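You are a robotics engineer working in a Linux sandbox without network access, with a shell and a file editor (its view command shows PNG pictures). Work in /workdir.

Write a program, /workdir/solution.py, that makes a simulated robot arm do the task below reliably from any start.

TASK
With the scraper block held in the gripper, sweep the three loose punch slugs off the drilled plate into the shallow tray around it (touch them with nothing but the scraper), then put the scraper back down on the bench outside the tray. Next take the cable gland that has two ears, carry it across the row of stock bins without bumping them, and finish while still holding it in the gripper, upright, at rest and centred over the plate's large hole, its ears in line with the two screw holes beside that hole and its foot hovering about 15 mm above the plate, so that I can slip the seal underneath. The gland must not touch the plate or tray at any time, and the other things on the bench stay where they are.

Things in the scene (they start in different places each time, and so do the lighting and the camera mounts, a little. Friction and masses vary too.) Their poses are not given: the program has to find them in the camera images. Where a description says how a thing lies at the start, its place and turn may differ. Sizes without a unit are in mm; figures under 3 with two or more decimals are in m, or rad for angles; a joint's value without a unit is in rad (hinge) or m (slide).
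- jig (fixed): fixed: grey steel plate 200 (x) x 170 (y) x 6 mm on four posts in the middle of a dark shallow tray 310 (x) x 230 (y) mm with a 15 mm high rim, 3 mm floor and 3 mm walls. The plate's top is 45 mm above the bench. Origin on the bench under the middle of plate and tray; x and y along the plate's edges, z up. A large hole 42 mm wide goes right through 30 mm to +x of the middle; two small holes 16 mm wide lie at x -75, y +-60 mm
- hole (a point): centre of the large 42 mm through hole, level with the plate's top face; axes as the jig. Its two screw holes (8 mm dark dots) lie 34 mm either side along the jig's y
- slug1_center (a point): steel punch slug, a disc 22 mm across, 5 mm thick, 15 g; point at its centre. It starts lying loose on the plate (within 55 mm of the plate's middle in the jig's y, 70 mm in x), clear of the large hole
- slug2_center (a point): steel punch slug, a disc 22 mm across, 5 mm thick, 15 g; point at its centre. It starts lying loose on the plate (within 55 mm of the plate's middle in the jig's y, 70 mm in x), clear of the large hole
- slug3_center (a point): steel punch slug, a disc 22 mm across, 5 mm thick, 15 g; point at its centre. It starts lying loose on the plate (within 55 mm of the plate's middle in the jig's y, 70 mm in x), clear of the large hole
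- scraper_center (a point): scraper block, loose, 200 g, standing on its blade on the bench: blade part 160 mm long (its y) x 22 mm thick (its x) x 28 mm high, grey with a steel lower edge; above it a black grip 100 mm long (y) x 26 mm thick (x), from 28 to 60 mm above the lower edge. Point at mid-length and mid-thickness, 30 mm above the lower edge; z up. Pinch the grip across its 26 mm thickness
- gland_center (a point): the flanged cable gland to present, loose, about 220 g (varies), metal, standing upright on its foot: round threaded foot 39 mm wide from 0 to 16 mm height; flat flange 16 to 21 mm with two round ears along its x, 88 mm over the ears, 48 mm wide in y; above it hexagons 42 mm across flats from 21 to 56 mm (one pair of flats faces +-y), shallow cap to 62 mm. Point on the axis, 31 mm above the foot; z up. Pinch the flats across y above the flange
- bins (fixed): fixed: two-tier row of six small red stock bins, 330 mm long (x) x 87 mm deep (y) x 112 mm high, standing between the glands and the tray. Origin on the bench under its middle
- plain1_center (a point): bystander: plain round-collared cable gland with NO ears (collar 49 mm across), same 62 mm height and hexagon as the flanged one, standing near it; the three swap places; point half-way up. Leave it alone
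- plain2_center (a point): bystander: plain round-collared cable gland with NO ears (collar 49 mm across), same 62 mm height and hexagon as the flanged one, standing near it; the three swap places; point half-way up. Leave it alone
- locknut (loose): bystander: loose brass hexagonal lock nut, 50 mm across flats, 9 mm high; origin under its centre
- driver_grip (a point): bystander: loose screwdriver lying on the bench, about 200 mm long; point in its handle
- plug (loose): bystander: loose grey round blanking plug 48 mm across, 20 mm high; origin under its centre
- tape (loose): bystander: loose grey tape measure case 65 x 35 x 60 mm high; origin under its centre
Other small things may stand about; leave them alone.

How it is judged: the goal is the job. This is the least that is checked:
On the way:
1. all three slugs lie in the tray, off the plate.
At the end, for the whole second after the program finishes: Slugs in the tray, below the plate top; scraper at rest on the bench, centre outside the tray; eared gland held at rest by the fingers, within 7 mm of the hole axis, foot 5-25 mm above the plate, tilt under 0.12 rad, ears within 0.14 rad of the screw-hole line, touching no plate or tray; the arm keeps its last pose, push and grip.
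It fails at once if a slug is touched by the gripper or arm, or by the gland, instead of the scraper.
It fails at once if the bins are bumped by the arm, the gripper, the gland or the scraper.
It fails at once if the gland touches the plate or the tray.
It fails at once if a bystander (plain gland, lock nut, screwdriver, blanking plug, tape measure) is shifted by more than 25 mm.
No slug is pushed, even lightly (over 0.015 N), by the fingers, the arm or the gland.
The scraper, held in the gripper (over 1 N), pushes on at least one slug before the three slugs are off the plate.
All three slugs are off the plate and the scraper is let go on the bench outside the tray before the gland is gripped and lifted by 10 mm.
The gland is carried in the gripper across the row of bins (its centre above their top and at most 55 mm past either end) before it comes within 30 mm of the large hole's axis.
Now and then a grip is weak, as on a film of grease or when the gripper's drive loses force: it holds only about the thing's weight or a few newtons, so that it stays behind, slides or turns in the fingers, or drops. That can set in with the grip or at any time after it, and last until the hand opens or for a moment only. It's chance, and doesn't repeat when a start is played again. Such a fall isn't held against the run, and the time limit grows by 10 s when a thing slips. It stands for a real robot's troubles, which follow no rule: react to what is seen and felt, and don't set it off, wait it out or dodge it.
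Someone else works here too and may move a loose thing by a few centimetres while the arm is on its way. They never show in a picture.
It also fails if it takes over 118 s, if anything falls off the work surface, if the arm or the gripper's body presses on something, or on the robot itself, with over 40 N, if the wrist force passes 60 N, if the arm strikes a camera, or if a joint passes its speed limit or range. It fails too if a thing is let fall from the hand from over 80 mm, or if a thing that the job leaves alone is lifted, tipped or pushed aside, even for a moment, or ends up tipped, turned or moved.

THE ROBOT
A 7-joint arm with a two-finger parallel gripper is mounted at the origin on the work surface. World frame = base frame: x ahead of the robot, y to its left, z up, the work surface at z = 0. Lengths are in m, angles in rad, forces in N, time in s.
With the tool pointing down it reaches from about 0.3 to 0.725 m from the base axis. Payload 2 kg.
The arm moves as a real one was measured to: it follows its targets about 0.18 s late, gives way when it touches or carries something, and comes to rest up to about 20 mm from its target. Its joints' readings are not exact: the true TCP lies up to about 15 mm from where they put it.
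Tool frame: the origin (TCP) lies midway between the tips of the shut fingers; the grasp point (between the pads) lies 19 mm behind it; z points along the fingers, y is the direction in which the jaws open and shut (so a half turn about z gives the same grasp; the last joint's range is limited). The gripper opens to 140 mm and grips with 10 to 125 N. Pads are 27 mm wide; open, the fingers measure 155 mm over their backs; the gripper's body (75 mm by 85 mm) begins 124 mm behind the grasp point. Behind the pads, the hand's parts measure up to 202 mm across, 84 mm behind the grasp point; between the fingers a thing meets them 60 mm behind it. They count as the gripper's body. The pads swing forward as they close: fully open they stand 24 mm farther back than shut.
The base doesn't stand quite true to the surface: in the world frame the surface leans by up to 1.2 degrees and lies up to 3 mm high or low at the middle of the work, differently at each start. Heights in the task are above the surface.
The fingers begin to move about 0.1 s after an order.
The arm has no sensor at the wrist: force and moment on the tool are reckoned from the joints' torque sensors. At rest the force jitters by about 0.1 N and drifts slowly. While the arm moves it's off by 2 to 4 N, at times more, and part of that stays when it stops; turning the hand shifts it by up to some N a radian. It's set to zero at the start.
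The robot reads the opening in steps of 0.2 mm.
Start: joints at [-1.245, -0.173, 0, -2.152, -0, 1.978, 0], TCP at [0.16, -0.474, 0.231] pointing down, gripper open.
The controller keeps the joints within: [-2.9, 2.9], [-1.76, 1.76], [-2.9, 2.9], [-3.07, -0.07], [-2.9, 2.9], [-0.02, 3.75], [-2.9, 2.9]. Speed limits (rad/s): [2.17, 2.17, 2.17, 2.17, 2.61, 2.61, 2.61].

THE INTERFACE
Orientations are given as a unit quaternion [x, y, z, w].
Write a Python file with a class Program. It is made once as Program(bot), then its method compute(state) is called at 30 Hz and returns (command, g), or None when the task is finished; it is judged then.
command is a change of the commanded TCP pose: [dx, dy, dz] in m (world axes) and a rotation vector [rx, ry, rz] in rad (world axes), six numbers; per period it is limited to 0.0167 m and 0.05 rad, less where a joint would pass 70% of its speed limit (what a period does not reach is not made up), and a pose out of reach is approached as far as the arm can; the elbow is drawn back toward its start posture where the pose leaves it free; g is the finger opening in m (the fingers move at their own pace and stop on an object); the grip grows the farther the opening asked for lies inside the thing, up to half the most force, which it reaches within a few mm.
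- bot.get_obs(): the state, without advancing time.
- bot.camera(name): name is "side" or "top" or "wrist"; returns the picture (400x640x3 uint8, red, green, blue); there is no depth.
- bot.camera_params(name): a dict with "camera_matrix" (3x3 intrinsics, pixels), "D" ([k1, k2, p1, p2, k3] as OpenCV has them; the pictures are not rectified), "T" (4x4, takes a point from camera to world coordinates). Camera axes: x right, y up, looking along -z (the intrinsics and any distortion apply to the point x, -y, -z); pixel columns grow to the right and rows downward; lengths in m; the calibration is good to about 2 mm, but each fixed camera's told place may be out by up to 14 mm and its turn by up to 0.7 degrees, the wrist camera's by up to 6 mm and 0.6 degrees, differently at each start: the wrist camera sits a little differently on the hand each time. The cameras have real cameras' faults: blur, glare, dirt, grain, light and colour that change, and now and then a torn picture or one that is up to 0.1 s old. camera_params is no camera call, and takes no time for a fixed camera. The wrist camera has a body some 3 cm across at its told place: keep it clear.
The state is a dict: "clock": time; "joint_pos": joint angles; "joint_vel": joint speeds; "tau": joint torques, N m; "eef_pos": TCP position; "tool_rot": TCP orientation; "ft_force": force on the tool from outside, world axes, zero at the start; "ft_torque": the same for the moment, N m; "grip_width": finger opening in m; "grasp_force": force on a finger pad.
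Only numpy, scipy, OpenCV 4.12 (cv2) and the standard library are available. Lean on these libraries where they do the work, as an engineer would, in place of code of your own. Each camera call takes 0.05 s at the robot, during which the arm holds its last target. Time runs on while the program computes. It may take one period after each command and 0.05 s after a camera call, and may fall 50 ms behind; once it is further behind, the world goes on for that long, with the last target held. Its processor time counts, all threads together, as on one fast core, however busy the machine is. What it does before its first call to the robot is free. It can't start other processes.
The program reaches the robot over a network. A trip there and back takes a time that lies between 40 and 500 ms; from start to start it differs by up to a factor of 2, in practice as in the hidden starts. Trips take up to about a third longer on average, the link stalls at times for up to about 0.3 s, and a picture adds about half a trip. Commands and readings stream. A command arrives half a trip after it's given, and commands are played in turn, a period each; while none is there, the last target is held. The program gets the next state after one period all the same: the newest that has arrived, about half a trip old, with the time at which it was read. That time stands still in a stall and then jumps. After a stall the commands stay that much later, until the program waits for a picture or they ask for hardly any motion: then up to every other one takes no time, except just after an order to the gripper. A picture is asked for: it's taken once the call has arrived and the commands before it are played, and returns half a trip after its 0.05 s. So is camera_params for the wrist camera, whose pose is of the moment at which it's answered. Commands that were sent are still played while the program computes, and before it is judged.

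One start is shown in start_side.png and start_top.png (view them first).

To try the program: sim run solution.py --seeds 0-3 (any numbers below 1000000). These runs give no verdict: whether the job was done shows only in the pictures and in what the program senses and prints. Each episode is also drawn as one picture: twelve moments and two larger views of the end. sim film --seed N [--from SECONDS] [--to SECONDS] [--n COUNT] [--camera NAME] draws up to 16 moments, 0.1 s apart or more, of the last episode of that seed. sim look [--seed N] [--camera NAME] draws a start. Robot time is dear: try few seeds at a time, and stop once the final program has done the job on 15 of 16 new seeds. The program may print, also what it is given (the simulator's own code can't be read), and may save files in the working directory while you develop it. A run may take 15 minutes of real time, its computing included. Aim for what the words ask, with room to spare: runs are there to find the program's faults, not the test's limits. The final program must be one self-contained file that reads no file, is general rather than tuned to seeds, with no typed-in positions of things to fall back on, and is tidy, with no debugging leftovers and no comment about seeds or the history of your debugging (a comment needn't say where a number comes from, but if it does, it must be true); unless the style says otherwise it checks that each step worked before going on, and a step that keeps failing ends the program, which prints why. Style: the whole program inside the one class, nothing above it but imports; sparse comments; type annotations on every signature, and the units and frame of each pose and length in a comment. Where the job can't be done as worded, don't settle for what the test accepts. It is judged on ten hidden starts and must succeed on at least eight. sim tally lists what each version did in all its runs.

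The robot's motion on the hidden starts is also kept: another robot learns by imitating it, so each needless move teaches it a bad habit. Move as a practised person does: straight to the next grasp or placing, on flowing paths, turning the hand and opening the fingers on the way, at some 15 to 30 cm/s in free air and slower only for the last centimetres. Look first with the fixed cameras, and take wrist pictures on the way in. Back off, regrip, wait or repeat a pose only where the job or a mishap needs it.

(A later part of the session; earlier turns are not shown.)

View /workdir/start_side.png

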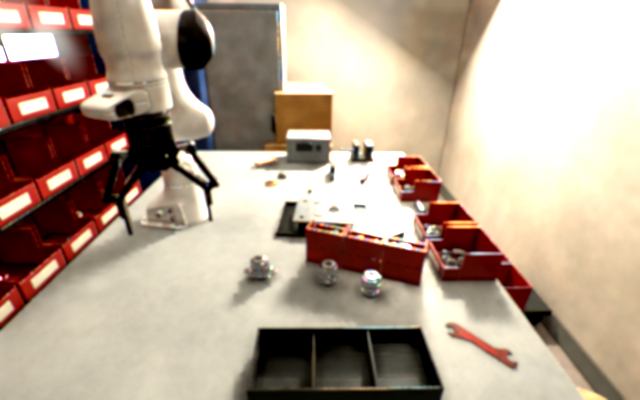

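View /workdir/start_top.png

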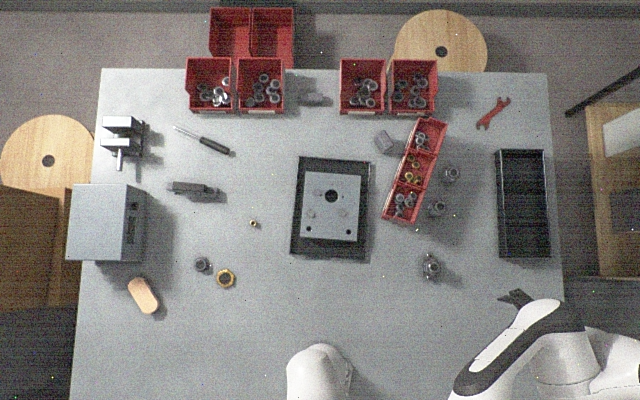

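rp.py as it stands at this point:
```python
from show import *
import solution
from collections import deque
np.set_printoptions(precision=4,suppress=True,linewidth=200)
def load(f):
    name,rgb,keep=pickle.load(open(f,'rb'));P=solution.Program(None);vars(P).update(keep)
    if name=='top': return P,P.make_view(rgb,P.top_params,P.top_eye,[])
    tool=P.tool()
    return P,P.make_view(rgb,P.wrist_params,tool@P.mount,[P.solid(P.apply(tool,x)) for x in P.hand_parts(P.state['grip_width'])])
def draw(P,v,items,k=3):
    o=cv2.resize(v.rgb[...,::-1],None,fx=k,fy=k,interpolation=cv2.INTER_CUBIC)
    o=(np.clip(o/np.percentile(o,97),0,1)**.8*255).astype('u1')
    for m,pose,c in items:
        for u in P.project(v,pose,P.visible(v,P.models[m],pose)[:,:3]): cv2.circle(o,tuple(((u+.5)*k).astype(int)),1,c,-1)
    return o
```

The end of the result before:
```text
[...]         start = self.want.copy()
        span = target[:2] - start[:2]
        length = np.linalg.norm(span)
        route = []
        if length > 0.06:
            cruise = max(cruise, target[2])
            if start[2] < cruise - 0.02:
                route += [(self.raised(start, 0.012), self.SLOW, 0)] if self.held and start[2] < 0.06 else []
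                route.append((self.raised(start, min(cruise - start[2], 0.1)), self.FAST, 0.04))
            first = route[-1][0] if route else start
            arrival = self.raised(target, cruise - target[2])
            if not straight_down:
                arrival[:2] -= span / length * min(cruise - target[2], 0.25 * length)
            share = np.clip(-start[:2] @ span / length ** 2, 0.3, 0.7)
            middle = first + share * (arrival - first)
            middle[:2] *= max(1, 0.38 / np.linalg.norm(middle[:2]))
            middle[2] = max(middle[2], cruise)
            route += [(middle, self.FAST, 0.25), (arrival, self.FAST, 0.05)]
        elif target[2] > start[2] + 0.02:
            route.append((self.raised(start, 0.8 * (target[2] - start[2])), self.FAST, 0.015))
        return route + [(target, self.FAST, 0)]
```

```bash
cd /workdir; python3 -c "
from rp import *
I=[]
for sd,ks in ((14,(1,2,3)),(18,(1,2,3)),(21,(1,5,6)),(16,(1,2,3))):
  fs=[f for f in sorted(glob.glob(rundir(sd)+'/p*'))]
  tops=[f for f in fs if pickle.load(open(f,'rb'))[0]=='top'];rest=fs[fs.index(tops[-1])+1:]
  sel=[tops[0]]+([rest[0],rest[1]] if sd!=21 else [rest[3],rest[4]])
  for f in sel:
    P,v=load(f);I.append(v.rgb[...,::-1].copy())
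    if hasattr(P,'guesses'): print(sd,f[-7:],P.held,{n:[g[:2,3] for g in G] for n,G in P.guesses.items()})
cv2.imwrite('m.png',np.vstack([np.hstack(I[k:k+3]) for k in range(0,12,3)]))
"
```

View /workdir/m.png

```bash
cd /workdir; sed -n 560,1090p solution.py
```

```text
14 p05.pkl None {'scraper': [array([ 0.5874, -0.0688]), array([0.3522, 0.3259]), array([0.6676, 0.3408]), array([ 0.4879, -0.0894]), array([0.2841, 0.3184])], 'gland': [array([ 0.618 , -0.2913]), array([ 0.4472, -0.3595]), array([ 0.5441, -0.3649])]}
14 p06.pkl None {'scraper': [array([ 0.5874, -0.0688]), array([0.3522, 0.3259]), array([0.6676, 0.3408]), array([ 0.4879, -0.0894]), array([0.2841, 0.3184])], 'gland': [array([ 0.618 , -0.2913]), array([ 0.4472, -0.3595]), array([ 0.5441, -0.3649])]}
18 p03.pkl None {'scraper': [array([0.5681, 0.4032]), array([0.6431, 0.3797]), array([0.514 , 0.3737]), array([0.2476, 0.5001])], 'gland': [array([ 0.4871, -0.3283]), array([ 0.3887, -0.3359]), array([ 0.5738, -0.3503])]}
18 p04.pkl scraper {'scraper': [array([0.599 , 0.4286]), array([0.6431, 0.3797]), array([0.514 , 0.3737]), array([0.2476, 0.5001])], 'gland': [array([ 0.4871, -0.3283]), array([ 0.3887, -0.3359]), array([ 0.5738, -0.3503])]}
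21 p06.pkl None {'scraper': [array([0.5356, 0.2613]), array([ 0.4416, -0.1653]), array([ 0.5002, -0.1792]), array([0.3981, 0.4925]), array([0.4742, 0.4942]), array([0.6721, 0.3162])], 'gland': [array([ 0.4072, -0.3558]), array([ 0.6805, -0.238 ]), array([ 0.5192, -0.415 ])]}
21 p07.pkl None {'scraper': [array([0.5356, 0.2613]), array([ 0.4416, -0.1653]), array([ 0.5002, -0.1792]), array([0.3981, 0.4925]), array([0.4742, 0.4942]), array([0.6721, 0.3162])], 'gland': [array([ 0.4072, -0.3558]), array([ 0.6805, -0.238 ]), array([ 0.5192, -0.415 ])]}
16 p05.pkl None {'scraper': [array([0.4332, 0.3572]), array([ 0.539 , -0.1017]), array([ 0.4072, -0.0899]), array([0.3857, 0.5012]), array([0.359 , 0.3129])], 'gland': [array([ 0.3902, -0.3087]), array([ 0.5129, -0.399 ]), array([ 0.5947, -0.3643])]}
16 p06.pkl None {'scraper': [array([0.4964, 0.3896]), array([ 0.539 , -0.1017]), array([ 0.4072, -0.0899]), array([0.3857, 0.5012]), array([0.359 , 0.3129])], 'gland': [array([ 0.3902, -0.3087]), array([ 0.5129, -0.399 ]), array([ 0.5947, -0.3643])]}
```

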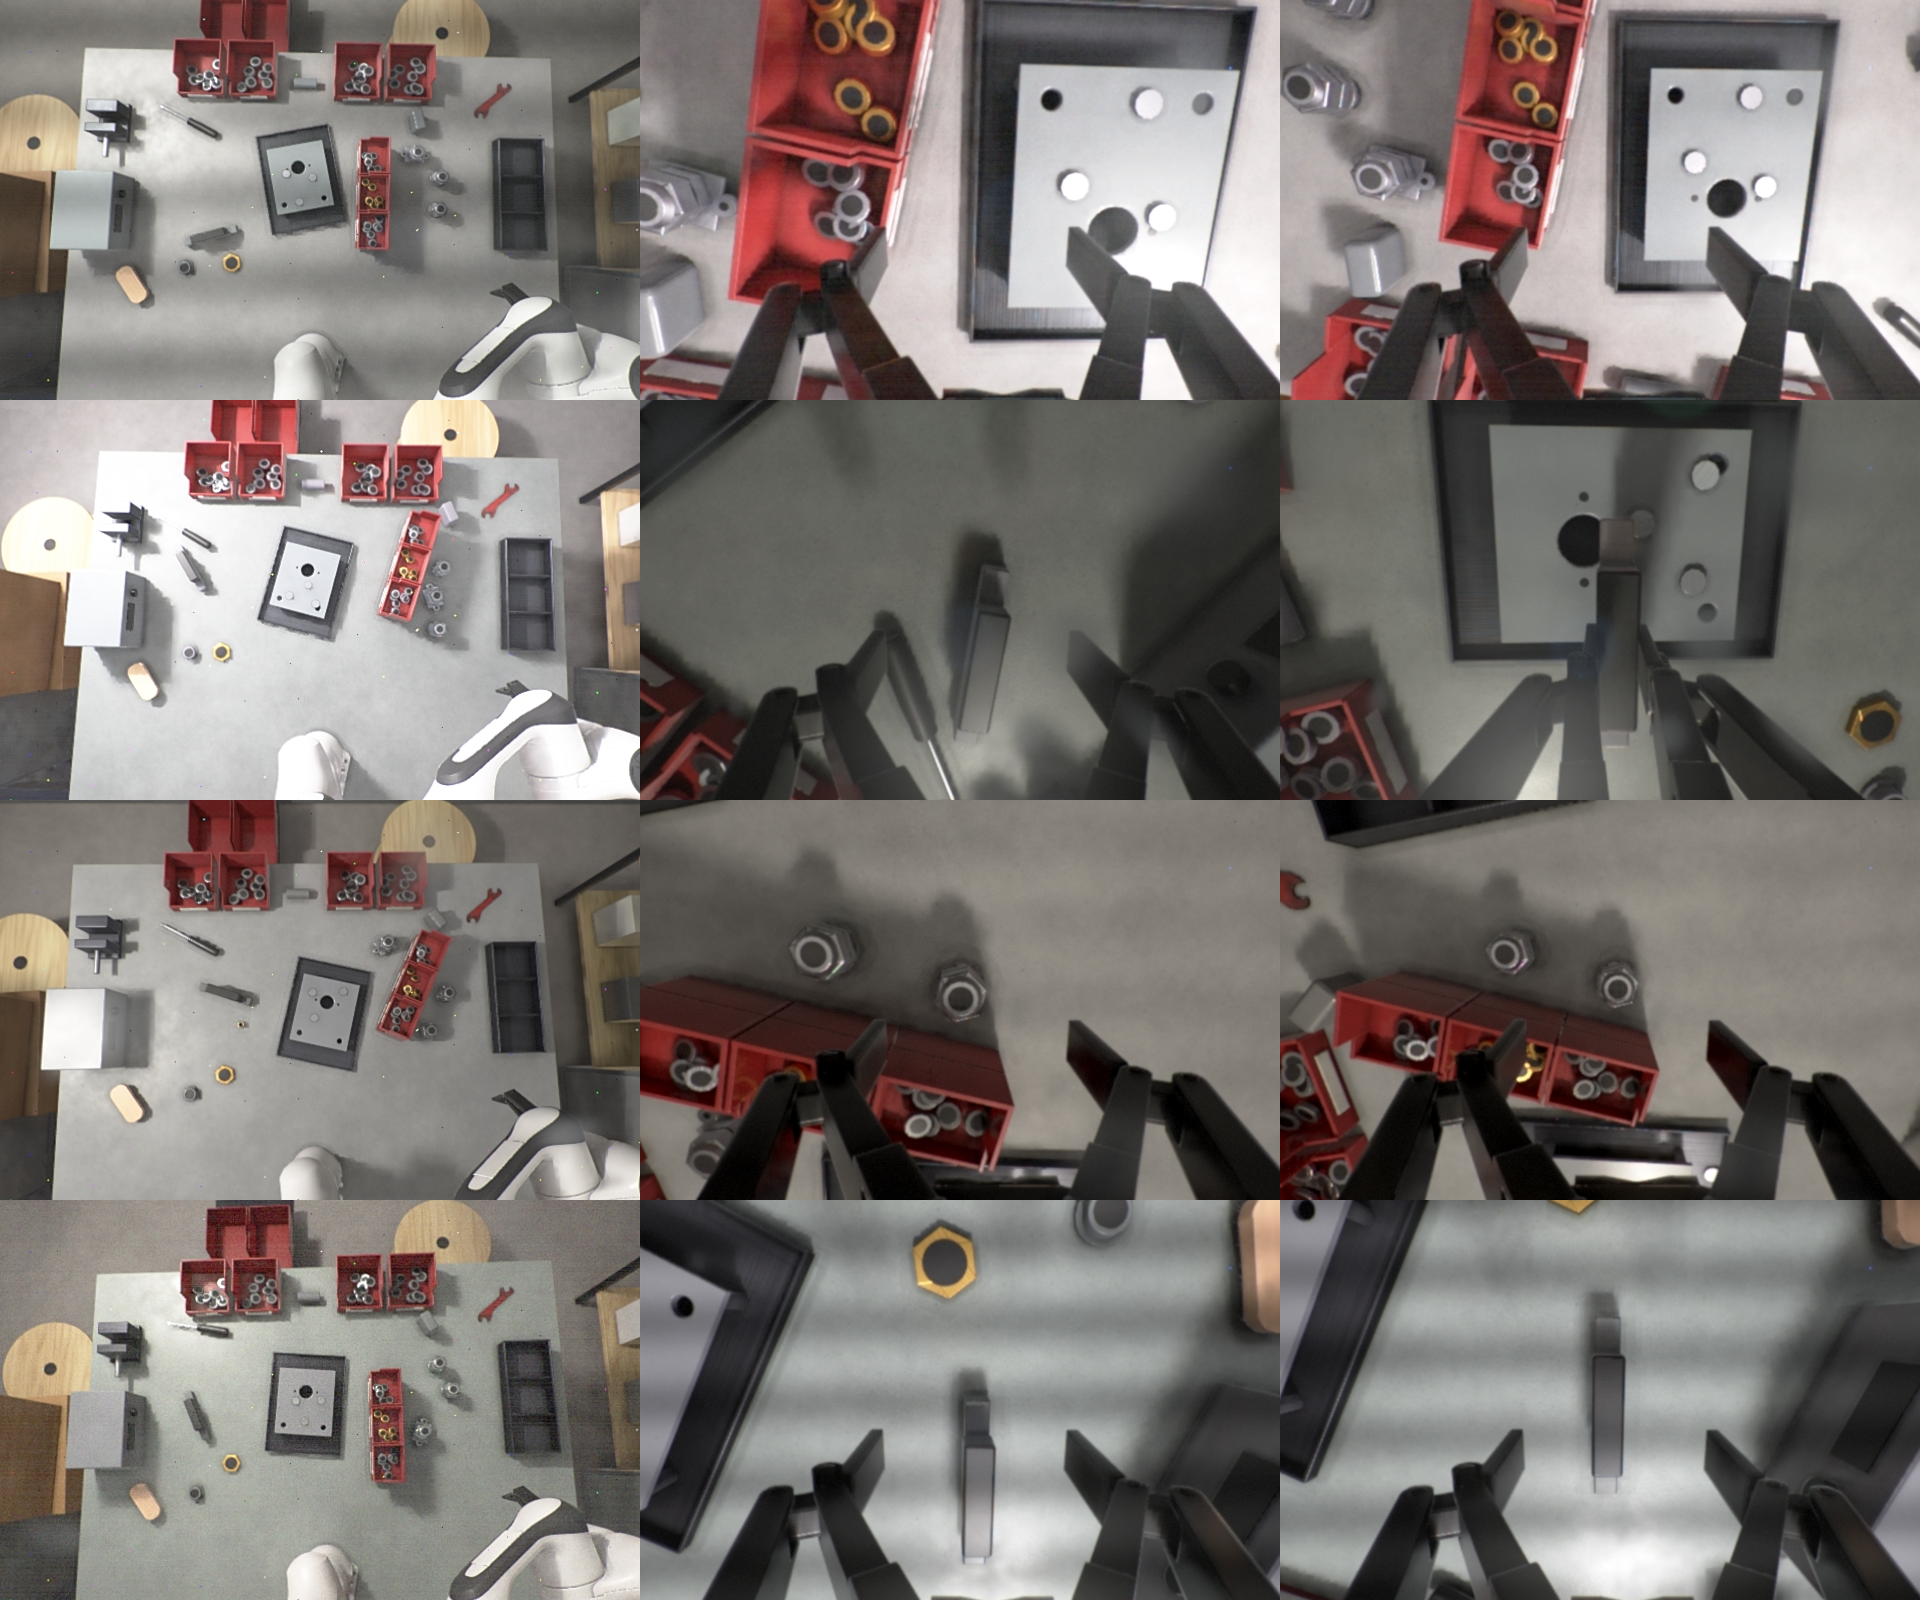

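```text

    # Pictures

    def picture(self, name: str) -> ndarray:
        asked = self.bot.get_obs()["clock"]
        rgb = self.bot.camera(name)
        self.state = self.bot.get_obs()
        self.trips.append(min((self.state["clock"] - asked - 0.05) / 1.5, 0.7))
        return rgb

    def top_view(self, thorough: bool) -> Record:
        shots = [self.picture("top")]
        view = self.make_view(shots[0], self.top_params, self.top_eye, [])
        if not thorough and view.noise < 3.5:
            return view
        shots += [self.picture("top") for _ in range(2)]
        return self.make_view(np.median(shots, axis=0).astype(np.uint8), self.top_params, self.top_eye, [])

    def wrist_view(self) -> Steps:
        yield from self.pause(0.4)
        rgb = self.picture("wrist")
        tool = self.tool()
        self.want = self.stance(tool, self.want[5])
        self.bias = self.want - self.sent
        self.history.extend([self.sent] * 60)
        blockers = [self.solid(self.apply(tool, part)) for part in self.hand_parts(self.state["grip_width"])]
        return self.make_view(rgb, self.wrist_params, tool @ self.mount, blockers)

    def calibrate_wrist(self) -> bool:
        view = self.make_view(self.picture("wrist"), self.wrist_params, self.mount, [])
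        y, z = self.state["grip_width"] / 2, self.tip_depth(self.state["grip_width"])  # m, tool frame
        outline = np.array([(0.0135, y, z - 0.04), (0.0135, y, z), (-0.0135, y, z), (-0.0135, y + 0.0075, z),
                            (-0.0135, y + 0.0075, z - 0.04)])
        pads = Record(solids=[], edges=np.vstack([self.edge(a, b, 0.0015, -side) for side in (-1, 1)
                                                  for a, b in zip(outline[:-1] * (1, side, 1), outline[1:] * (1, side, 1))]))
        pose = self.anneal(view, pads, np.eye(4), np.array([0.004, 0.004, 0.003, 0, 0, 0]), 6, 250)
        pose, score = self.refine(view, pads, pose, np.eye(4), np.array([0.005, 0.005, 0.004, 0.005, 0.005, 0.005]))
        if score < 0.35 or np.linalg.norm(pose[:3, 3]) > 0.015:
            return False
        self.mount = np.linalg.inv(pose) @ self.mount
        return True

    # Finding things

    def survey(self, view: Record) -> bool:
        middle, reach = self.frame(0.51), (0.27, 0.50)  # m, world: the part of the bench the arm works on
        half_turn = np.arange(0, np.pi, np.pi / 36)

        def reachable(points: ndarray) -> ndarray:
            return np.abs(np.hypot(points[:, 0], points[:, 1]) - 0.54) < 0.28

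        starts = self.candidates(view, self.models["jig"], middle, reach, 0.006, half_turn, 2, reachable)
        jig, jig_score = self.fit_flat(view, "jig", [p @ self.frame(yaw=a) for p in starts for a in (0, np.pi)])[0]
        red = self.redness(view)
        bins, bins_score = self.fit_bins(red, self.candidates(red, self.models["bins"], middle, reach, 0.008, half_turn, 3, reachable))
        if jig_score < 0.6 or bins_score < 0.3:
            return False

        def by_bins(points: ndarray) -> ndarray:
            return (reachable(points) & ~self.in_box(points, jig, 0.16, 0.12) & ~self.in_box(points, bins, 0.175, 0.055)
                    & self.in_box(points, bins, 0.35, 0.42))

        def tray_side(points: ndarray) -> ndarray:
            across = self.apply(np.linalg.inv(bins), np.vstack([jig[:3, 3], points]))[:, 1]
            return ((across[1:] * np.sign(across[0]) > 0.06) & (np.hypot(points[:, 0], points[:, 1]) < 0.75)
                    & reachable(points) & ~self.in_box(points, jig, 0.18, 0.14))

        starts = self.candidates(view, self.models["scraper"], middle, reach, 0.003, half_turn, 10, tray_side)
        scrapers = self.rank_scrapers(view, self.fit_flat(view, "scraper", starts))
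        caps = self.fit_flat(view, "cap", self.candidates(view, self.models["cap"], middle, reach, 0.002, np.zeros(1), 6, by_bins))
        glands = [self.fit_ears(view, cap) for cap, score in caps[:4] if score > 0.25]
        if not scrapers or not glands:
            return False
        self.bystanders = [pose for pose, _ in sorted(glands, key=lambda g: -g[1])]
        self.guesses = {"scraper": scrapers, "gland": list(self.bystanders)}
        self.jig, self.top_jig, self.bins = jig, jig.copy(), bins
        self.home_side = -np.sign((np.linalg.inv(jig) @ bins)[1, 3])
        return True

    def rank_scrapers(self, view: Record, fits: list[tuple[ndarray, float]]) -> list[ndarray]:
        # The scraper is grey, even on top and within reach, and its edges stop at its ends.
        model = self.models["scraper"]
        tint = view.rgb / (view.rgb.sum(2, keepdims=True, dtype=np.float32) + 30)
        tint = cv2.blur(tint[..., 0] - tint[..., 2], (5, 5))
        tint = np.abs(tint - np.median(tint))
        back = np.array([(x, y, 0.06) for x in (-0.006, 0, 0.006) for y in np.linspace(-0.042, 0.042, 15)])
        around = self.loop(self.rectangle(0.035, 0.1), 0.02, 0.006)[:, :3]
        merit = []
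        for pose, score in fits:
            top, bench = (self.sample(view.image, self.project(view, pose[None], p)) for p in (back, around))
            colour = np.percentile(self.sample(tint, self.project(view, pose[None], model.edges[:, :3])), 90)
            beyond = max(0, self.agreement(view, model.beyond, pose[None])[0])
            merit.append(score - 0.2 * beyond - 1.2 * colour - 0.9 * top.std() / (np.percentile(bench, 75) + 1)
                         - 2 * max(0, np.hypot(*pose[:2, 3]) - 0.71))
        ranked = []
        for k in np.argsort(merit)[::-1]:
            if all(np.linalg.norm(fits[k][0][:2, 3] - p[:2, 3]) > 0.06 for p in ranked):
                ranked.append(fits[k][0])
        return ranked

    def place_top_finds(self) -> None:
        # The jig, seen by both cameras, gives the top camera's error.
        shift = self.level(self.jig) @ np.linalg.inv(self.level(self.top_jig))
        self.shift_top_finds(shift)
        self.top_jig = self.jig.copy()
        self.lean[:3, :3] = (self.jig @ np.linalg.inv(self.level(self.jig)))[:3, :3]
        self.set_pitch()

    def shift_top_finds(self, shift: ndarray) -> None:
        self.bins = shift @ self.bins
        self.bystanders = [shift @ pose for pose in self.bystanders]
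        self.guesses["gland"] = [shift @ pose for pose in self.guesses["gland"]]

    def fit_flat(self, view: Record, name: str, starts: list[ndarray]) -> list[tuple[ndarray, float]]:
        model = self.models[name]
        spread, sigma = np.array([0.002, 0.002, 0, 0, 0, 0.04]), np.array([0.02, 0.02, 1e-4, 1e-4, 1e-4, 0.2])
        fits = [self.refine(view, model, self.anneal(view, model, p, spread, 3, 50), p, sigma, (1.5, 1)) for p in starts]
        return sorted(fits, key=lambda f: -f[1])

    def fit_free(self, view: Record, name: str, start: ndarray, turn: float = 0.03) -> tuple[ndarray, float]:
        model = self.models[name]
        pose = self.anneal(view, model, start, np.array([0.002, 0.002, 0, 0, 0, turn]), 5, 150, depth=0.01)
        return self.refine(view, model, pose, self.level(pose), np.array([0.02, 0.02, 0.02, 0.012, 0.012, 0.1]))

    def match_ends(self, view: Record, pose: ndarray, expected: ndarray) -> tuple[ndarray, float]:
        # Only the scraper's cross edges tell its distance and its place along its length.
        # The surest is the far end of the dark grip, seen against the lighter blade.
        model = self.models["scraper"]
        ray = self.sight_line(view, model, pose)
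        along, depth = np.meshgrid(np.arange(-0.024, 0.024, 0.0006), np.arange(-0.03, 0.033, 0.002))
        shift = along[..., None] * np.eye(6)[1] + (depth[..., None] + (expected[2, 3] - pose[2, 3]) / ray[2]) * ray
        poses = pose @ self.twist(shift.reshape(-1, 6))
        score = -40 * depth ** 2
        for y, weight in zip(np.unique(model.ends[:, 1])[::-1 if ray[1] < 0 else 1], (0.15, 0.43, 0.21, 0.21)):
            edges = model.ends[model.ends[:, 1] == y]
            edges[:, 6] = -1 if weight > 0.4 else 0
            match = self.agreement(view, edges, poses).reshape(depth.shape).clip(-0.1, 0.9)
            score += weight * (0.8 * ndimage.maximum_filter1d(match, 3) + 0.2 * match)
        return poses[np.argmax(score)], float(score.max())

    def fit_scraper(self, view: Record, start: ndarray) -> tuple[ndarray, float]:
        model = self.models["scraper"]
        pose, ends = self.match_ends(view, self.anneal(view, model, start, np.array([0.0015, 0.001, 0, 0, 0, 0.025])), start)
        pose, _ = self.refine(view, model, pose, pose, np.array([0.01, 0.003, 0.003, 0.005, 0.005, 0.1]))
        sides = self.agreement(view, self.visible(view, Record(edges=model.sides, solids=[]), pose), pose[None])[0]
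        return pose, min(ends, sides + 0.15) + 0.2 * (ends + sides)

    @staticmethod
    def sight_line(view: Record, model: Record, pose: ndarray) -> ndarray:
        ray = (np.linalg.inv(pose) @ view.eye)[:3, 3] - model.edges[:, :3].mean(0)
        return np.r_[ray / np.linalg.norm(ray), 0, 0, 0]

    def fit_ears(self, view: Record, cap: ndarray) -> tuple[ndarray, float]:
        ears = self.models["ears"]
        turns = [cap @ self.frame(yaw=a) for a in np.arange(0, np.pi, np.pi / 24)]
        scores = np.array([self.agreement(view, self.visible(view, ears, p), p[None])[0] for p in turns])
        peaks = [k for k in np.argsort(-scores) if scores[k] >= max(scores[k - 1], scores[(k + 1) % len(turns)])]
        poses = [pose for pose, _ in self.fit_flat(view, "gland", [turns[k] for k in peaks[:3]])]
        return max(((p, self.agreement(view, self.visible(view, ears, p), p[None])[0]) for p in poses), key=lambda f: f[1])

    def fit_bins(self, red: Record, starts: list[ndarray]) -> tuple[ndarray, float]:
        corners = self.models["bins"].corners
        fits = []
        for pose in starts:
            hull = corners[ConvexHull(self.project(red, pose, corners)).vertices[::-1]]
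            model = Record(solids=[], edges=np.vstack([self.edge(a, b, 0.008, 1) for a, b in zip(hull, np.roll(hull, -1, 0))]))
            start = self.anneal(red, model, pose, np.array([0.008, 0.012, 0, 0, 0, 0.04]))
            fits.append(self.refine(red, model, start, start, np.array([0.02, 0.02, 1e-4, 1e-4, 1e-4, 0.2])))
        return max(fits, key=lambda f: f[1])

    def find_scraper(self, view: Record, guess: ndarray, wide: bool) -> ndarray | None:
        reach, turn = (0.2, np.pi / 2) if wide else (0.09, 0.6)
        starts = self.candidates(view, self.models["scraper"], self.level(guess), (reach, reach), 0.0025,
                                 np.arange(-turn, turn, 0.06), 8 if wide else 4)
        pose, score = max((self.fit_scraper(view, p) for p in starts), key=lambda f: f[1])
        if score < 0.55:
            return None
        self.guesses["scraper"][0] = self.level(pose)
        return self.level(pose)

    def find_gland(self, view: Record, guess: ndarray, wide: bool) -> ndarray | None:
        def outside_bins(points: ndarray) -> ndarray:
            return self.bins_gap(points) > 0

        reach = 0.24 if wide else 0.15
        starts = self.candidates(view, self.models["cap"], self.level(guess), (reach, reach), 0.0015, np.zeros(1), 4, outside_bins)
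        fits = []
        for cap, score in self.fit_flat(view, "cap", starts):
            if score > 0.3:
                pose, _ = self.fit_free(view, "gland", self.fit_ears(view, cap)[0], 0.06)
                fits.append((pose, self.agreement(view, self.visible(view, self.models["ears"], pose), pose[None])[0]))
        fits.sort(key=lambda f: -f[1])
        if not fits or fits[0][1] < 0.3:
            return None
        # Glands that stand where the top camera saw them tell what is left of its error.
        seen = [self.level(pose) for pose, _ in fits]
        shifts = [s[:2, 3] - g[:2, 3] for s in seen for g in self.bystanders if np.linalg.norm(s[:2, 3] - g[:2, 3]) < 0.018]
        if shifts:
            self.shift_top_finds(self.frame(*np.mean(shifts, axis=0)))
        self.bystanders = seen[1:] + [g for g in self.bystanders if all(np.linalg.norm(s[:2, 3] - g[:2, 3]) > 0.05 for s in seen)]
        self.guesses["gland"][0] = seen[0]
        return seen[0]

    def find_jig(self, view: Record) -> bool:
        held = self.tool() @ self.in_hand
        view.blockers = view.blockers + [self.solid(self.apply(held, part)) for part in self.models[self.held].bulk]
        for z in (0, 0.014, -0.014):
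            guess = self.frame(z=z) @ self.jig
            start = self.candidates(view, self.models["jig"], guess, (0.05, 0.05), 0.003, np.arange(-0.06, 0.061, 0.03), 1)[0]
            pose, score = self.fit_free(view, "jig", start, 0.015)
            if score > 0.6:
                self.jig = pose
                return True
        return False

    def find_held(self, view: Record) -> bool:
        model, tool = self.models[self.held], self.tool()
        across = np.abs(self.in_hand[1, :3])  # the pinch axis in the thing's frame
        free = np.sqrt((1 - across ** 2).clip(0))
        expected = tool @ self.in_hand
        pose = self.anneal(view, model, expected, np.r_[0.0005 + 0.002 * free, 0, 0, 0])
        if self.held == "scraper":
            pose, _ = self.match_ends(view, pose, expected)
        pose, score = self.refine(view, model, pose, pose, np.r_[0.002 + 0.004 * free, 2e-4, 2e-4, 0.003])
        if self.held == "gland":
            slid = self.anneal(view, model, expected, np.r_[0.0005 + 0.008 * free, 0.12 * across], 7, 200)
            slid, slid_score = self.refine(view, model, slid, slid, np.r_[0.002 + 0.004 * free, 0.002 + 0.1 * across])
            if slid_score > score + 0.1:
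                pose, score = slid, slid_score
        shift = self.untwist(np.linalg.inv(tool @ self.seated) @ pose)
        if score < 0.33 or shift[2] < -0.016 or np.linalg.norm(shift[3:]) > 0.25:
            return False
        self.in_hand = np.linalg.inv(tool) @ pose
        return True

    def find_slugs(self, view: Record, threshold: float) -> list[ndarray]:
        # m, jig frame: x and y of each slug on the plate.
        model, plate = self.models["slug"], self.jig @ self.frame(z=self.PLATE[2])
        holes = [(x, y, r) for x, y, r in self.HOLES
                 if r != self.HOLES[1][2] or self.agreement(view, self.circle(x, y, 0, r, 24, -1), plate[None])[0] > 0.4]
        slugs = []
        for pose, _ in self.fit_flat(view, "slug", self.candidates(view, model, plate, self.PLATE[:2], 0.0015, np.zeros(1), 10)):
            local, edges = np.linalg.inv(plate) @ pose, self.visible(view, model, pose)
            rim = self.apply(local, edges[:, :3])[:, :2]
            plain = (np.abs(rim) < np.array(self.PLATE[:2]) - 0.003).all(1)
            for x, y, r in holes:
                plain &= (np.hypot(*(rim - (x, y)).T) > r + 0.003) & (r < 0.005 or np.hypot(*(local[:2, 3] - (x, y))) > 0.011)
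            if plain.sum() >= 14 and self.agreement(view, edges[plain], pose[None])[0] > threshold + 0.012 * (28 - plain.sum()):
                slugs.append(local[:2, 3])
< truncated lines 250-266 >
... blockers: list[ndarray]) -> Record:
        K = params["camera_matrix"]
        rgb = cv2.undistort(rgb, K, params["D"])
        view = Record(rgb=rgb, K=K, eye=eye, to_eye=np.linalg.inv(eye), blockers=blockers)
        return self.with_image(view, rgb.astype(np.float32).mean(axis=2))

    @staticmethod
    def with_image(view: Record, image: ndarray) -> Record:
        smooth = cv2.GaussianBlur(image, (0, 0), 0.7)
        grad = np.dstack([cv2.Scharr(smooth, -1, 1, 0), cv2.Scharr(smooth, -1, 0, 1)]) / 32
        noise = 2.0 * float(np.median(np.hypot(grad[::3, ::3, 0], grad[::3, ::3, 1]))) + 0.7
        return Record(**{**vars(view), "image": smooth, "grad": grad, "noise": noise})

    def redness(self, view: Record) -> Record:
        r, g, b = cv2.split(cv2.GaussianBlur(view.rgb.astype(np.float32), (0, 0), 0.8))
        red = ((r - np.maximum(g, b)) / (r + 20)).clip(0.05, 0.3) * 400
        return self.with_image(view, cv2.morphologyEx(red, cv2.MORPH_CLOSE, np.ones((3, 3))))

    def project(self, view: Record, pose: ndarray, points: ndarray) -> ndarray:
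        p = self.apply(view.to_eye @ pose, points)
        return p[..., :2] / p[..., 2:] * np.diag(view.K)[:2] + view.K[:2, 2]

    @staticmethod
    def sample(image: ndarray, pixels: ndarray) -> ndarray:
        return cv2.remap(image, pixels.astype(np.float32), None, cv2.INTER_LINEAR)

    @staticmethod
    def shadowed(points: ndarray, eye: ndarray, solids: list[ndarray]) -> ndarray:
        hit = np.zeros(len(points), bool)
        for planes in solids:
            outside = points @ planes[:, :3].T + planes[:, 3] + 3e-4
            rate = (eye - points) @ planes[:, :3].T + 1e-12
            t = -outside / rate
            hit |= np.where(rate < 0, t, 0).max(1).clip(0) < np.where(rate > 0, t, 1).min(1).clip(None, 1)
        return hit

    def in_sight(self, view: Record, points: ndarray) -> ndarray:
        uv = self.project(view, np.eye(4), points)
        inside = ((uv > 4) & (uv < np.array(view.image.shape[::-1]) - 5)).all(1)
        return inside & ~self.shadowed(points, view.eye[:3, 3], view.blockers)

    def visible(self, view: Record, model: Record, pose: ndarray) -> ndarray:
        points = model.edges[:, :3]
        eye = (np.linalg.inv(pose) @ view.eye)[:3, 3]
        return model.edges[self.in_sight(view, self.apply(pose, points)) & ~self.shadowed(points, eye, model.solids)]

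    def trace(self, view: Record, edges: ndarray, pose: ndarray) -> tuple[ndarray, ndarray]:
        uv = self.project(view, pose, edges[:, :3])
        along = self.project(view, pose, edges[:, :3] + 1e-4 * edges[:, 3:6]) - uv
        along /= np.sqrt((along * along).sum(-1, keepdims=True)) + 1e-12
        return uv, along[..., ::-1] * (1, -1)

    def agreement(self, view: Record, edges: ndarray, poses: ndarray) -> ndarray:
        if len(edges) < 5:
            return np.zeros(len(poses))
        uv, normal = self.trace(view, edges, poses)
        grad = self.sample(view.grad, uv)
        across, power = (grad * normal).sum(-1), (grad * grad).sum(-1)
        match = np.where(across * edges[:, 6] < 0, -power / 2, 2 * across ** 2 - power)
        return (match / (power + view.noise ** 2 + 0.5 * view.noise * np.sqrt(power))).mean(-1)

    def candidates(self, view: Record, model: Record, centre: ndarray, reach: tuple[float, float], cell: float,
                   yaws: ndarray, count: int, allowed: Callable[[ndarray], ndarray] | None = None) -> list[ndarray]:
        # Correlates each level outline with the edge directions in the picture rectified to its height.
        top = model.top
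        pad = np.linalg.norm(top[:, :2], axis=1).max() + 2 * cell
        xs, ys = (np.arange(-r - pad, r + pad, cell) for r in reach)
        grid = np.dstack([*np.meshgrid(xs, ys, indexing="ij"), np.zeros((len(xs), len(ys)))])
        step = cell * view.K[0, 0] / (view.to_eye @ centre)[2, 3]
        image = cv2.GaussianBlur(view.image, (0, 0), max(0.3, 0.4 * step))
        signed = bool(top[:, 6].all())
        shape = [fft.next_fast_len(n) for n in grid.shape[:2]]
        layers = []
        for z in np.unique(top[:, 2].round(4)):
            uv = self.project(view, centre @ self.frame(z=z), grid.reshape(-1, 3)).reshape(len(xs), len(ys), 2)
            gx, gy = np.gradient(self.sample(image, uv))
            g = (gx + 1j * gy).astype(np.complex64)
            g /= np.sqrt(np.abs(g) ** 2 + (view.noise * step) ** 2)
            layers.append((top[top[:, 2].round(4) == z], fft.fft2(ndimage.gaussian_filter(g if signed else g * g, 0.6), shape)))
        best, best_yaw = np.full(grid.shape[:2], -np.inf), np.zeros(grid.shape[:2])
        for yaw in yaws:
            turn, product = np.exp(1j * yaw), 0
            for edges, spectrum in layers:
                at = (edges[:, 0] + 1j * edges[:, 1]) * turn / cell
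                normal = 1j * (edges[:, 3] + 1j * edges[:, 4]) * turn
                kernel = np.zeros(shape, np.complex64)
                np.add.at(kernel, (at.real.round().astype(int), at.imag.round().astype(int)),
                          normal * edges[:, 6] if signed else normal ** 2)
                product = product + spectrum * fft.fft2(kernel).conj()
            score = fft.ifft2(product).real[:len(xs), :len(ys)]
            best_yaw[score > best] = yaw
            best = np.maximum(best, score)
        ok = (np.abs(grid[..., 0]) <= reach[0]) & (np.abs(grid[..., 1]) <= reach[1])
        if allowed is not None:
            ok &= allowed(self.apply(centre, grid.reshape(-1, 3))).reshape(ok.shape)
        best[~ok] = -np.inf
        i, j = np.nonzero(ok & (best == ndimage.maximum_filter(best, int(0.02 / cell) | 1)))
        order = np.argsort(-best[i, j])[:count]
        return [centre @ self.frame(xs[a], ys[b], 0, best_yaw[a, b]) for a, b in zip(i[order], j[order])]

    def anneal(self, view: Record, model: Record, pose: ndarray, spread: ndarray, rounds: int = 4, n: int = 120,
               depth: float = 0.0) -> ndarray:
        edges = self.visible(view, model, pose)
        edges = edges[::1 + len(edges) // 130]
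        ray = depth * self.sight_line(view, model, pose)
        mean, cov = np.zeros(6), np.diag(np.square(spread)) + np.outer(ray, ray)
        for _ in range(rounds):
            trials = self.rng.multivariate_normal(mean, cov, n)
            trials[0] = mean
            elite = trials[np.argsort(-self.agreement(view, edges, pose @ self.twist(trials)))[:n // 10]]
            mean, cov = elite[0], 0.7 * np.cov(elite.T) + 0.15 * cov
        return pose @ self.twist(mean)

    def refine(self, view: Record, model: Record, pose: ndarray, prior: ndarray, sigma: ndarray,
               ranges: tuple[float, ...] = (3, 2, 1.5, 1.5)) -> tuple[ndarray, float]:
        edges = self.visible(view, model, pose)
        if len(edges) < 8:
            return pose, 0.0
        for reach in ranges:
            uv, normal = self.trace(view, edges, pose)
            offsets = np.linspace(-reach - 0.5, reach + 0.5, 25)
            across = (self.sample(view.grad, uv[:, None] + offsets[:, None] * normal[:, None]) * normal[:, None]).sum(-1)
            across = np.where(edges[:, 6:] == 0, np.abs(across), across * edges[:, 6:]).clip(0)
            peak = np.zeros(across.shape, bool)
            peak[:, 1:-1] = (across[:, 1:-1] >= across[:, :-2]) & (across[:, 1:-1] > across[:, 2:])
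            k = (peak * across * np.exp(-0.5 * (offsets / reach) ** 2)).argmax(1)
            rows = np.arange(len(k))
            strength = (across * peak)[rows, k]
            near = (across - 0.6 * strength[:, None]).clip(0) * (np.abs(offsets - offsets[k, None]) < 1.3) + 1e-9
            miss = near @ offsets / near.sum(1)
            weight = strength ** 2 / (strength ** 2 + (2 * view.noise) ** 2) / (1 + (2.5 * miss / reach) ** 2) / 2
            nudged = self.project(view, pose @ self.twist(1e-5 * np.eye(6)), edges[:, :3])
            jac = ((nudged - uv) * normal).sum(-1).T / 1e-5
            drift = self.untwist(np.linalg.inv(prior) @ pose)
            info = 1 / np.square(sigma)
            pose = pose @ self.twist(np.linalg.solve(jac.T * weight @ jac + np.diag(info), jac.T * weight @ miss - info * drift))
        return pose, float(self.agreement(view, edges, pose[None])[0])

    # Geometry and shapes

    @staticmethod
    def frame(x: float = 0.0, y: float = 0.0, z: float = 0.0, yaw: float = 0.0) -> ndarray:
        c, s = np.cos(yaw), np.sin(yaw)
        return np.array([[c, -s, 0, x], [s, c, 0, y], [0, 0, 1, z], [0, 0, 0, 1.0]])

    @staticmethod
    def twist(v: ndarray) -> ndarray:
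        out = np.zeros(v.shape[:-1] + (4, 4))
        out[..., :3, :3] = Rotation.from_rotvec(v[..., 3:]).as_matrix()
        out[..., :3, 3] = v[..., :3]
        out[..., 3, 3] = 1
        return out

    @staticmethod
    def untwist(pose: ndarray) -> ndarray:
        return np.r_[pose[:3, 3], Rotation.from_matrix(pose[:3, :3]).as_rotvec()]

    @staticmethod
    def apply(pose: ndarray, points: ndarray) -> ndarray:
        return points @ np.swapaxes(pose[..., :3, :3], -1, -2) + pose[..., None, :3, 3]

    @staticmethod
    def heading(pose: ndarray) -> float:
        return float(np.arctan2(pose[1, 0], pose[0, 0]))

    @staticmethod
    def azimuth(pose: ndarray) -> float:
        return float(np.arctan2(pose[1, 3], pose[0, 3]))

    @staticmethod
    def nearest(angle: float, near: float, period: float) -> float:
        return angle + period * round((near - angle) / period)

    def level(self, pose: ndarray) -> ndarray:
        return self.frame(*pose[:3, 3], self.heading(pose))

    def in_box(self, points: ndarray, pose: ndarray, hx: float, hy: float) -> ndarray:
        return (np.abs(self.apply(np.linalg.inv(pose), points)[:, :2]) < (hx, hy)).all(1)

    @staticmethod
    def rectangle(hx: float, hy: float) -> ndarray:
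        return np.array([[hx, hy], [-hx, hy], [-hx, -hy], [hx, -hy]])

    @staticmethod
    def polygon(radius: float, n: int, x: float = 0.0, y: float = 0.0) -> ndarray:
        a = np.arange(n) * 2 * np.pi / n
        return np.c_[x + radius * np.cos(a), y + radius * np.sin(a)]

    @staticmethod
    def prism(outline: ndarray, z0: float, z1: float) -> ndarray:
        return np.array([[x, y, z] for z in (z0, z1) for x, y in outline])

    @staticmethod
    def solid(corners: ndarray) -> ndarray:
        return np.unique(ConvexHull(corners).equations.round(7), axis=0)

    @staticmethod
    def edge(a: ndarray, b: ndarray, step: float, sign: int = 0) -> ndarray:
        # Rows of point, tangent, contrast sign (+1: brighter on the left, seen from above).
        length = np.linalg.norm(b - a)
        n = max(1, round(length / step))
        at = (np.arange(n)[:, None] + 0.5) / n
        return np.c_[a + at * (b - a), np.tile((b - a) / length, (n, 1)), np.full(n, sign)]

    def loop(self, outline: ndarray, z: float, step: float, sign: int = 0) -> ndarray:
        p = np.c_[outline, np.full(len(outline), z)]
        return np.vstack([self.edge(a, b, step, sign) for a, b in zip(p, np.roll(p, -1, 0))])

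    def circle(self, x: float, y: float, z: float, radius: float, n: int, sign: int = 0) -> ndarray:
        return self.loop(self.polygon(radius / np.cos(np.pi / n), n, x, y), z, 1.0, sign)

    def build_models(self) -> dict[str, Record]:
        # m, each in the thing's own frame.
        plate = self.rectangle(*self.PLATE[:2])
        plate_top = np.vstack([self.loop(plate, self.PLATE[2], 0.008, 1)] + [
            self.circle(x, y, self.PLATE[2], r, int(8 + 900 * r), -1) for x, y, r in self.HOLES])
        jig = Record(top=plate_top, edges=plate_top, solids=[])

        grip, blade = self.rectangle(0.013, 0.050), self.rectangle(0.011, 0.080)
        outlines = np.vstack([self.loop(self.rectangle(0.0125, 0.049), 0.059, 0.003), self.loop(blade, 0.028, 0.003)])
        outlines = outlines[(outlines[:, 2] > 0.05) | (np.abs(outlines[:, 1]) > 0.056)]
        ends = outlines[np.abs(outlines[:, 3]) > 0.5]
        sides = np.vstack([self.loop(grip, 0.028, 0.006), self.loop(blade, 0, 0.006)])
        sides = sides[np.abs(sides[:, 4]) > 0.5]
        beyond = np.vstack([self.edge(np.array([x, y, z]), np.array([x, 1.4 * y, z]), 0.003)
                            for x in (-0.012, 0.012) for y in (-0.095, 0.095) for z in (0.028, 0.06)])
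        scraper = Record(
            top=np.vstack([outlines, ends]), ends=ends, beyond=beyond, sides=outlines[(np.abs(outlines[:, 4]) > 0.5) & (outlines[:, 2] > 0.05)],
            bulk=[self.prism(grip, 0, 0.060), self.prism(self.rectangle(0.013, 0.082), 0, 0.028)],
            edges=np.vstack([outlines, ends, ends, sides]),
            solids=[self.solid(self.prism(grip, 0.028, 0.060)), self.solid(self.prism(blade, 0, 0.028))])

        hexagon, flange = self.polygon(0.021 / np.cos(np.pi / 6), 6), self.rectangle(0.028, 0.024)
        cap = np.vstack([self.circle(0, 0, 0.062, 0.0105, 28, -1), self.circle(0, 0, 0.062, 0.015, 28, 1)])
        head = np.vstack([cap, self.loop(hexagon, 0.056, 0.004)])
        ears = np.vstack([self.circle(x, 0, 0.021, r, n, sign)
                          for x in (-0.034, 0.034) for r, n, sign in ((0.010, 24, 0), (0.004, 12, -1))])
        ears = np.vstack([ears[np.abs(ears[:, 0]) > 0.028], self.loop(flange, 0.021, 0.003)])
        ears = ears[(np.abs(ears[:, 0]) > 0.0281) | (np.abs(ears[:, 1]) > 0.008) | (ears[:, 6] != 0)]
        body = [self.solid(self.prism(hexagon, 0.021, 0.056)), self.solid(self.prism(self.polygon(0.015, 12), 0.056, 0.062))]
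        gland = Record(top=cap, edges=np.vstack([head, ears]), solids=body,
                       bulk=[self.prism(self.rectangle(0.030, 0.026), 0, 0.062), self.prism(self.rectangle(0.046, 0.012), 0.016, 0.021)])

        row = self.rectangle(self.BINS[0] - 0.005, self.BINS[1])
        bins = Record(top=self.loop(row, self.BINS[2], 0.008, 1), corners=self.prism(row, 0, self.BINS[2]))
        slug, fallen = (self.circle(0, 0, 0.005, 0.011, 28, sign) for sign in (0, 1))
        return dict(jig=jig, scraper=scraper, gland=gland, bins=bins, cap=Record(top=cap, edges=cap, solids=[]),
                    ears=Record(top=ears, edges=ears, solids=body), slug=Record(top=slug, edges=slug, solids=[]),
                    fallen=Record(top=fallen, edges=fallen, solids=[]))

    @staticmethod
    def tip_depth(width: float) -> float:
        return -0.024 * (width / 0.14) ** 2

    def hand_parts(self, width: float) -> list[ndarray]:
        tip, y = self.tip_depth(width), width / 2
        parts = []
        for side in (-1, 1):
            pad = [(0.0135, y + dy, tip - dz) for dy in (0, 0.0075) for dz in (0, 0.066)]
            link = [(0.019, y + 0.004, tip - 0.062), (0.014, y + 0.031, tip - 0.070), (0.014, y + 0.034, tip - 0.085),
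                    (0.014, 0.060 + 0.15 * y, -0.16), (0.019, 0.012, -0.16)]
            for part in (pad, link):
                parts.append(np.array([(sx * px, side * py, pz) for px, py, pz in part for sx in (-1, 1)]))
        return parts
```

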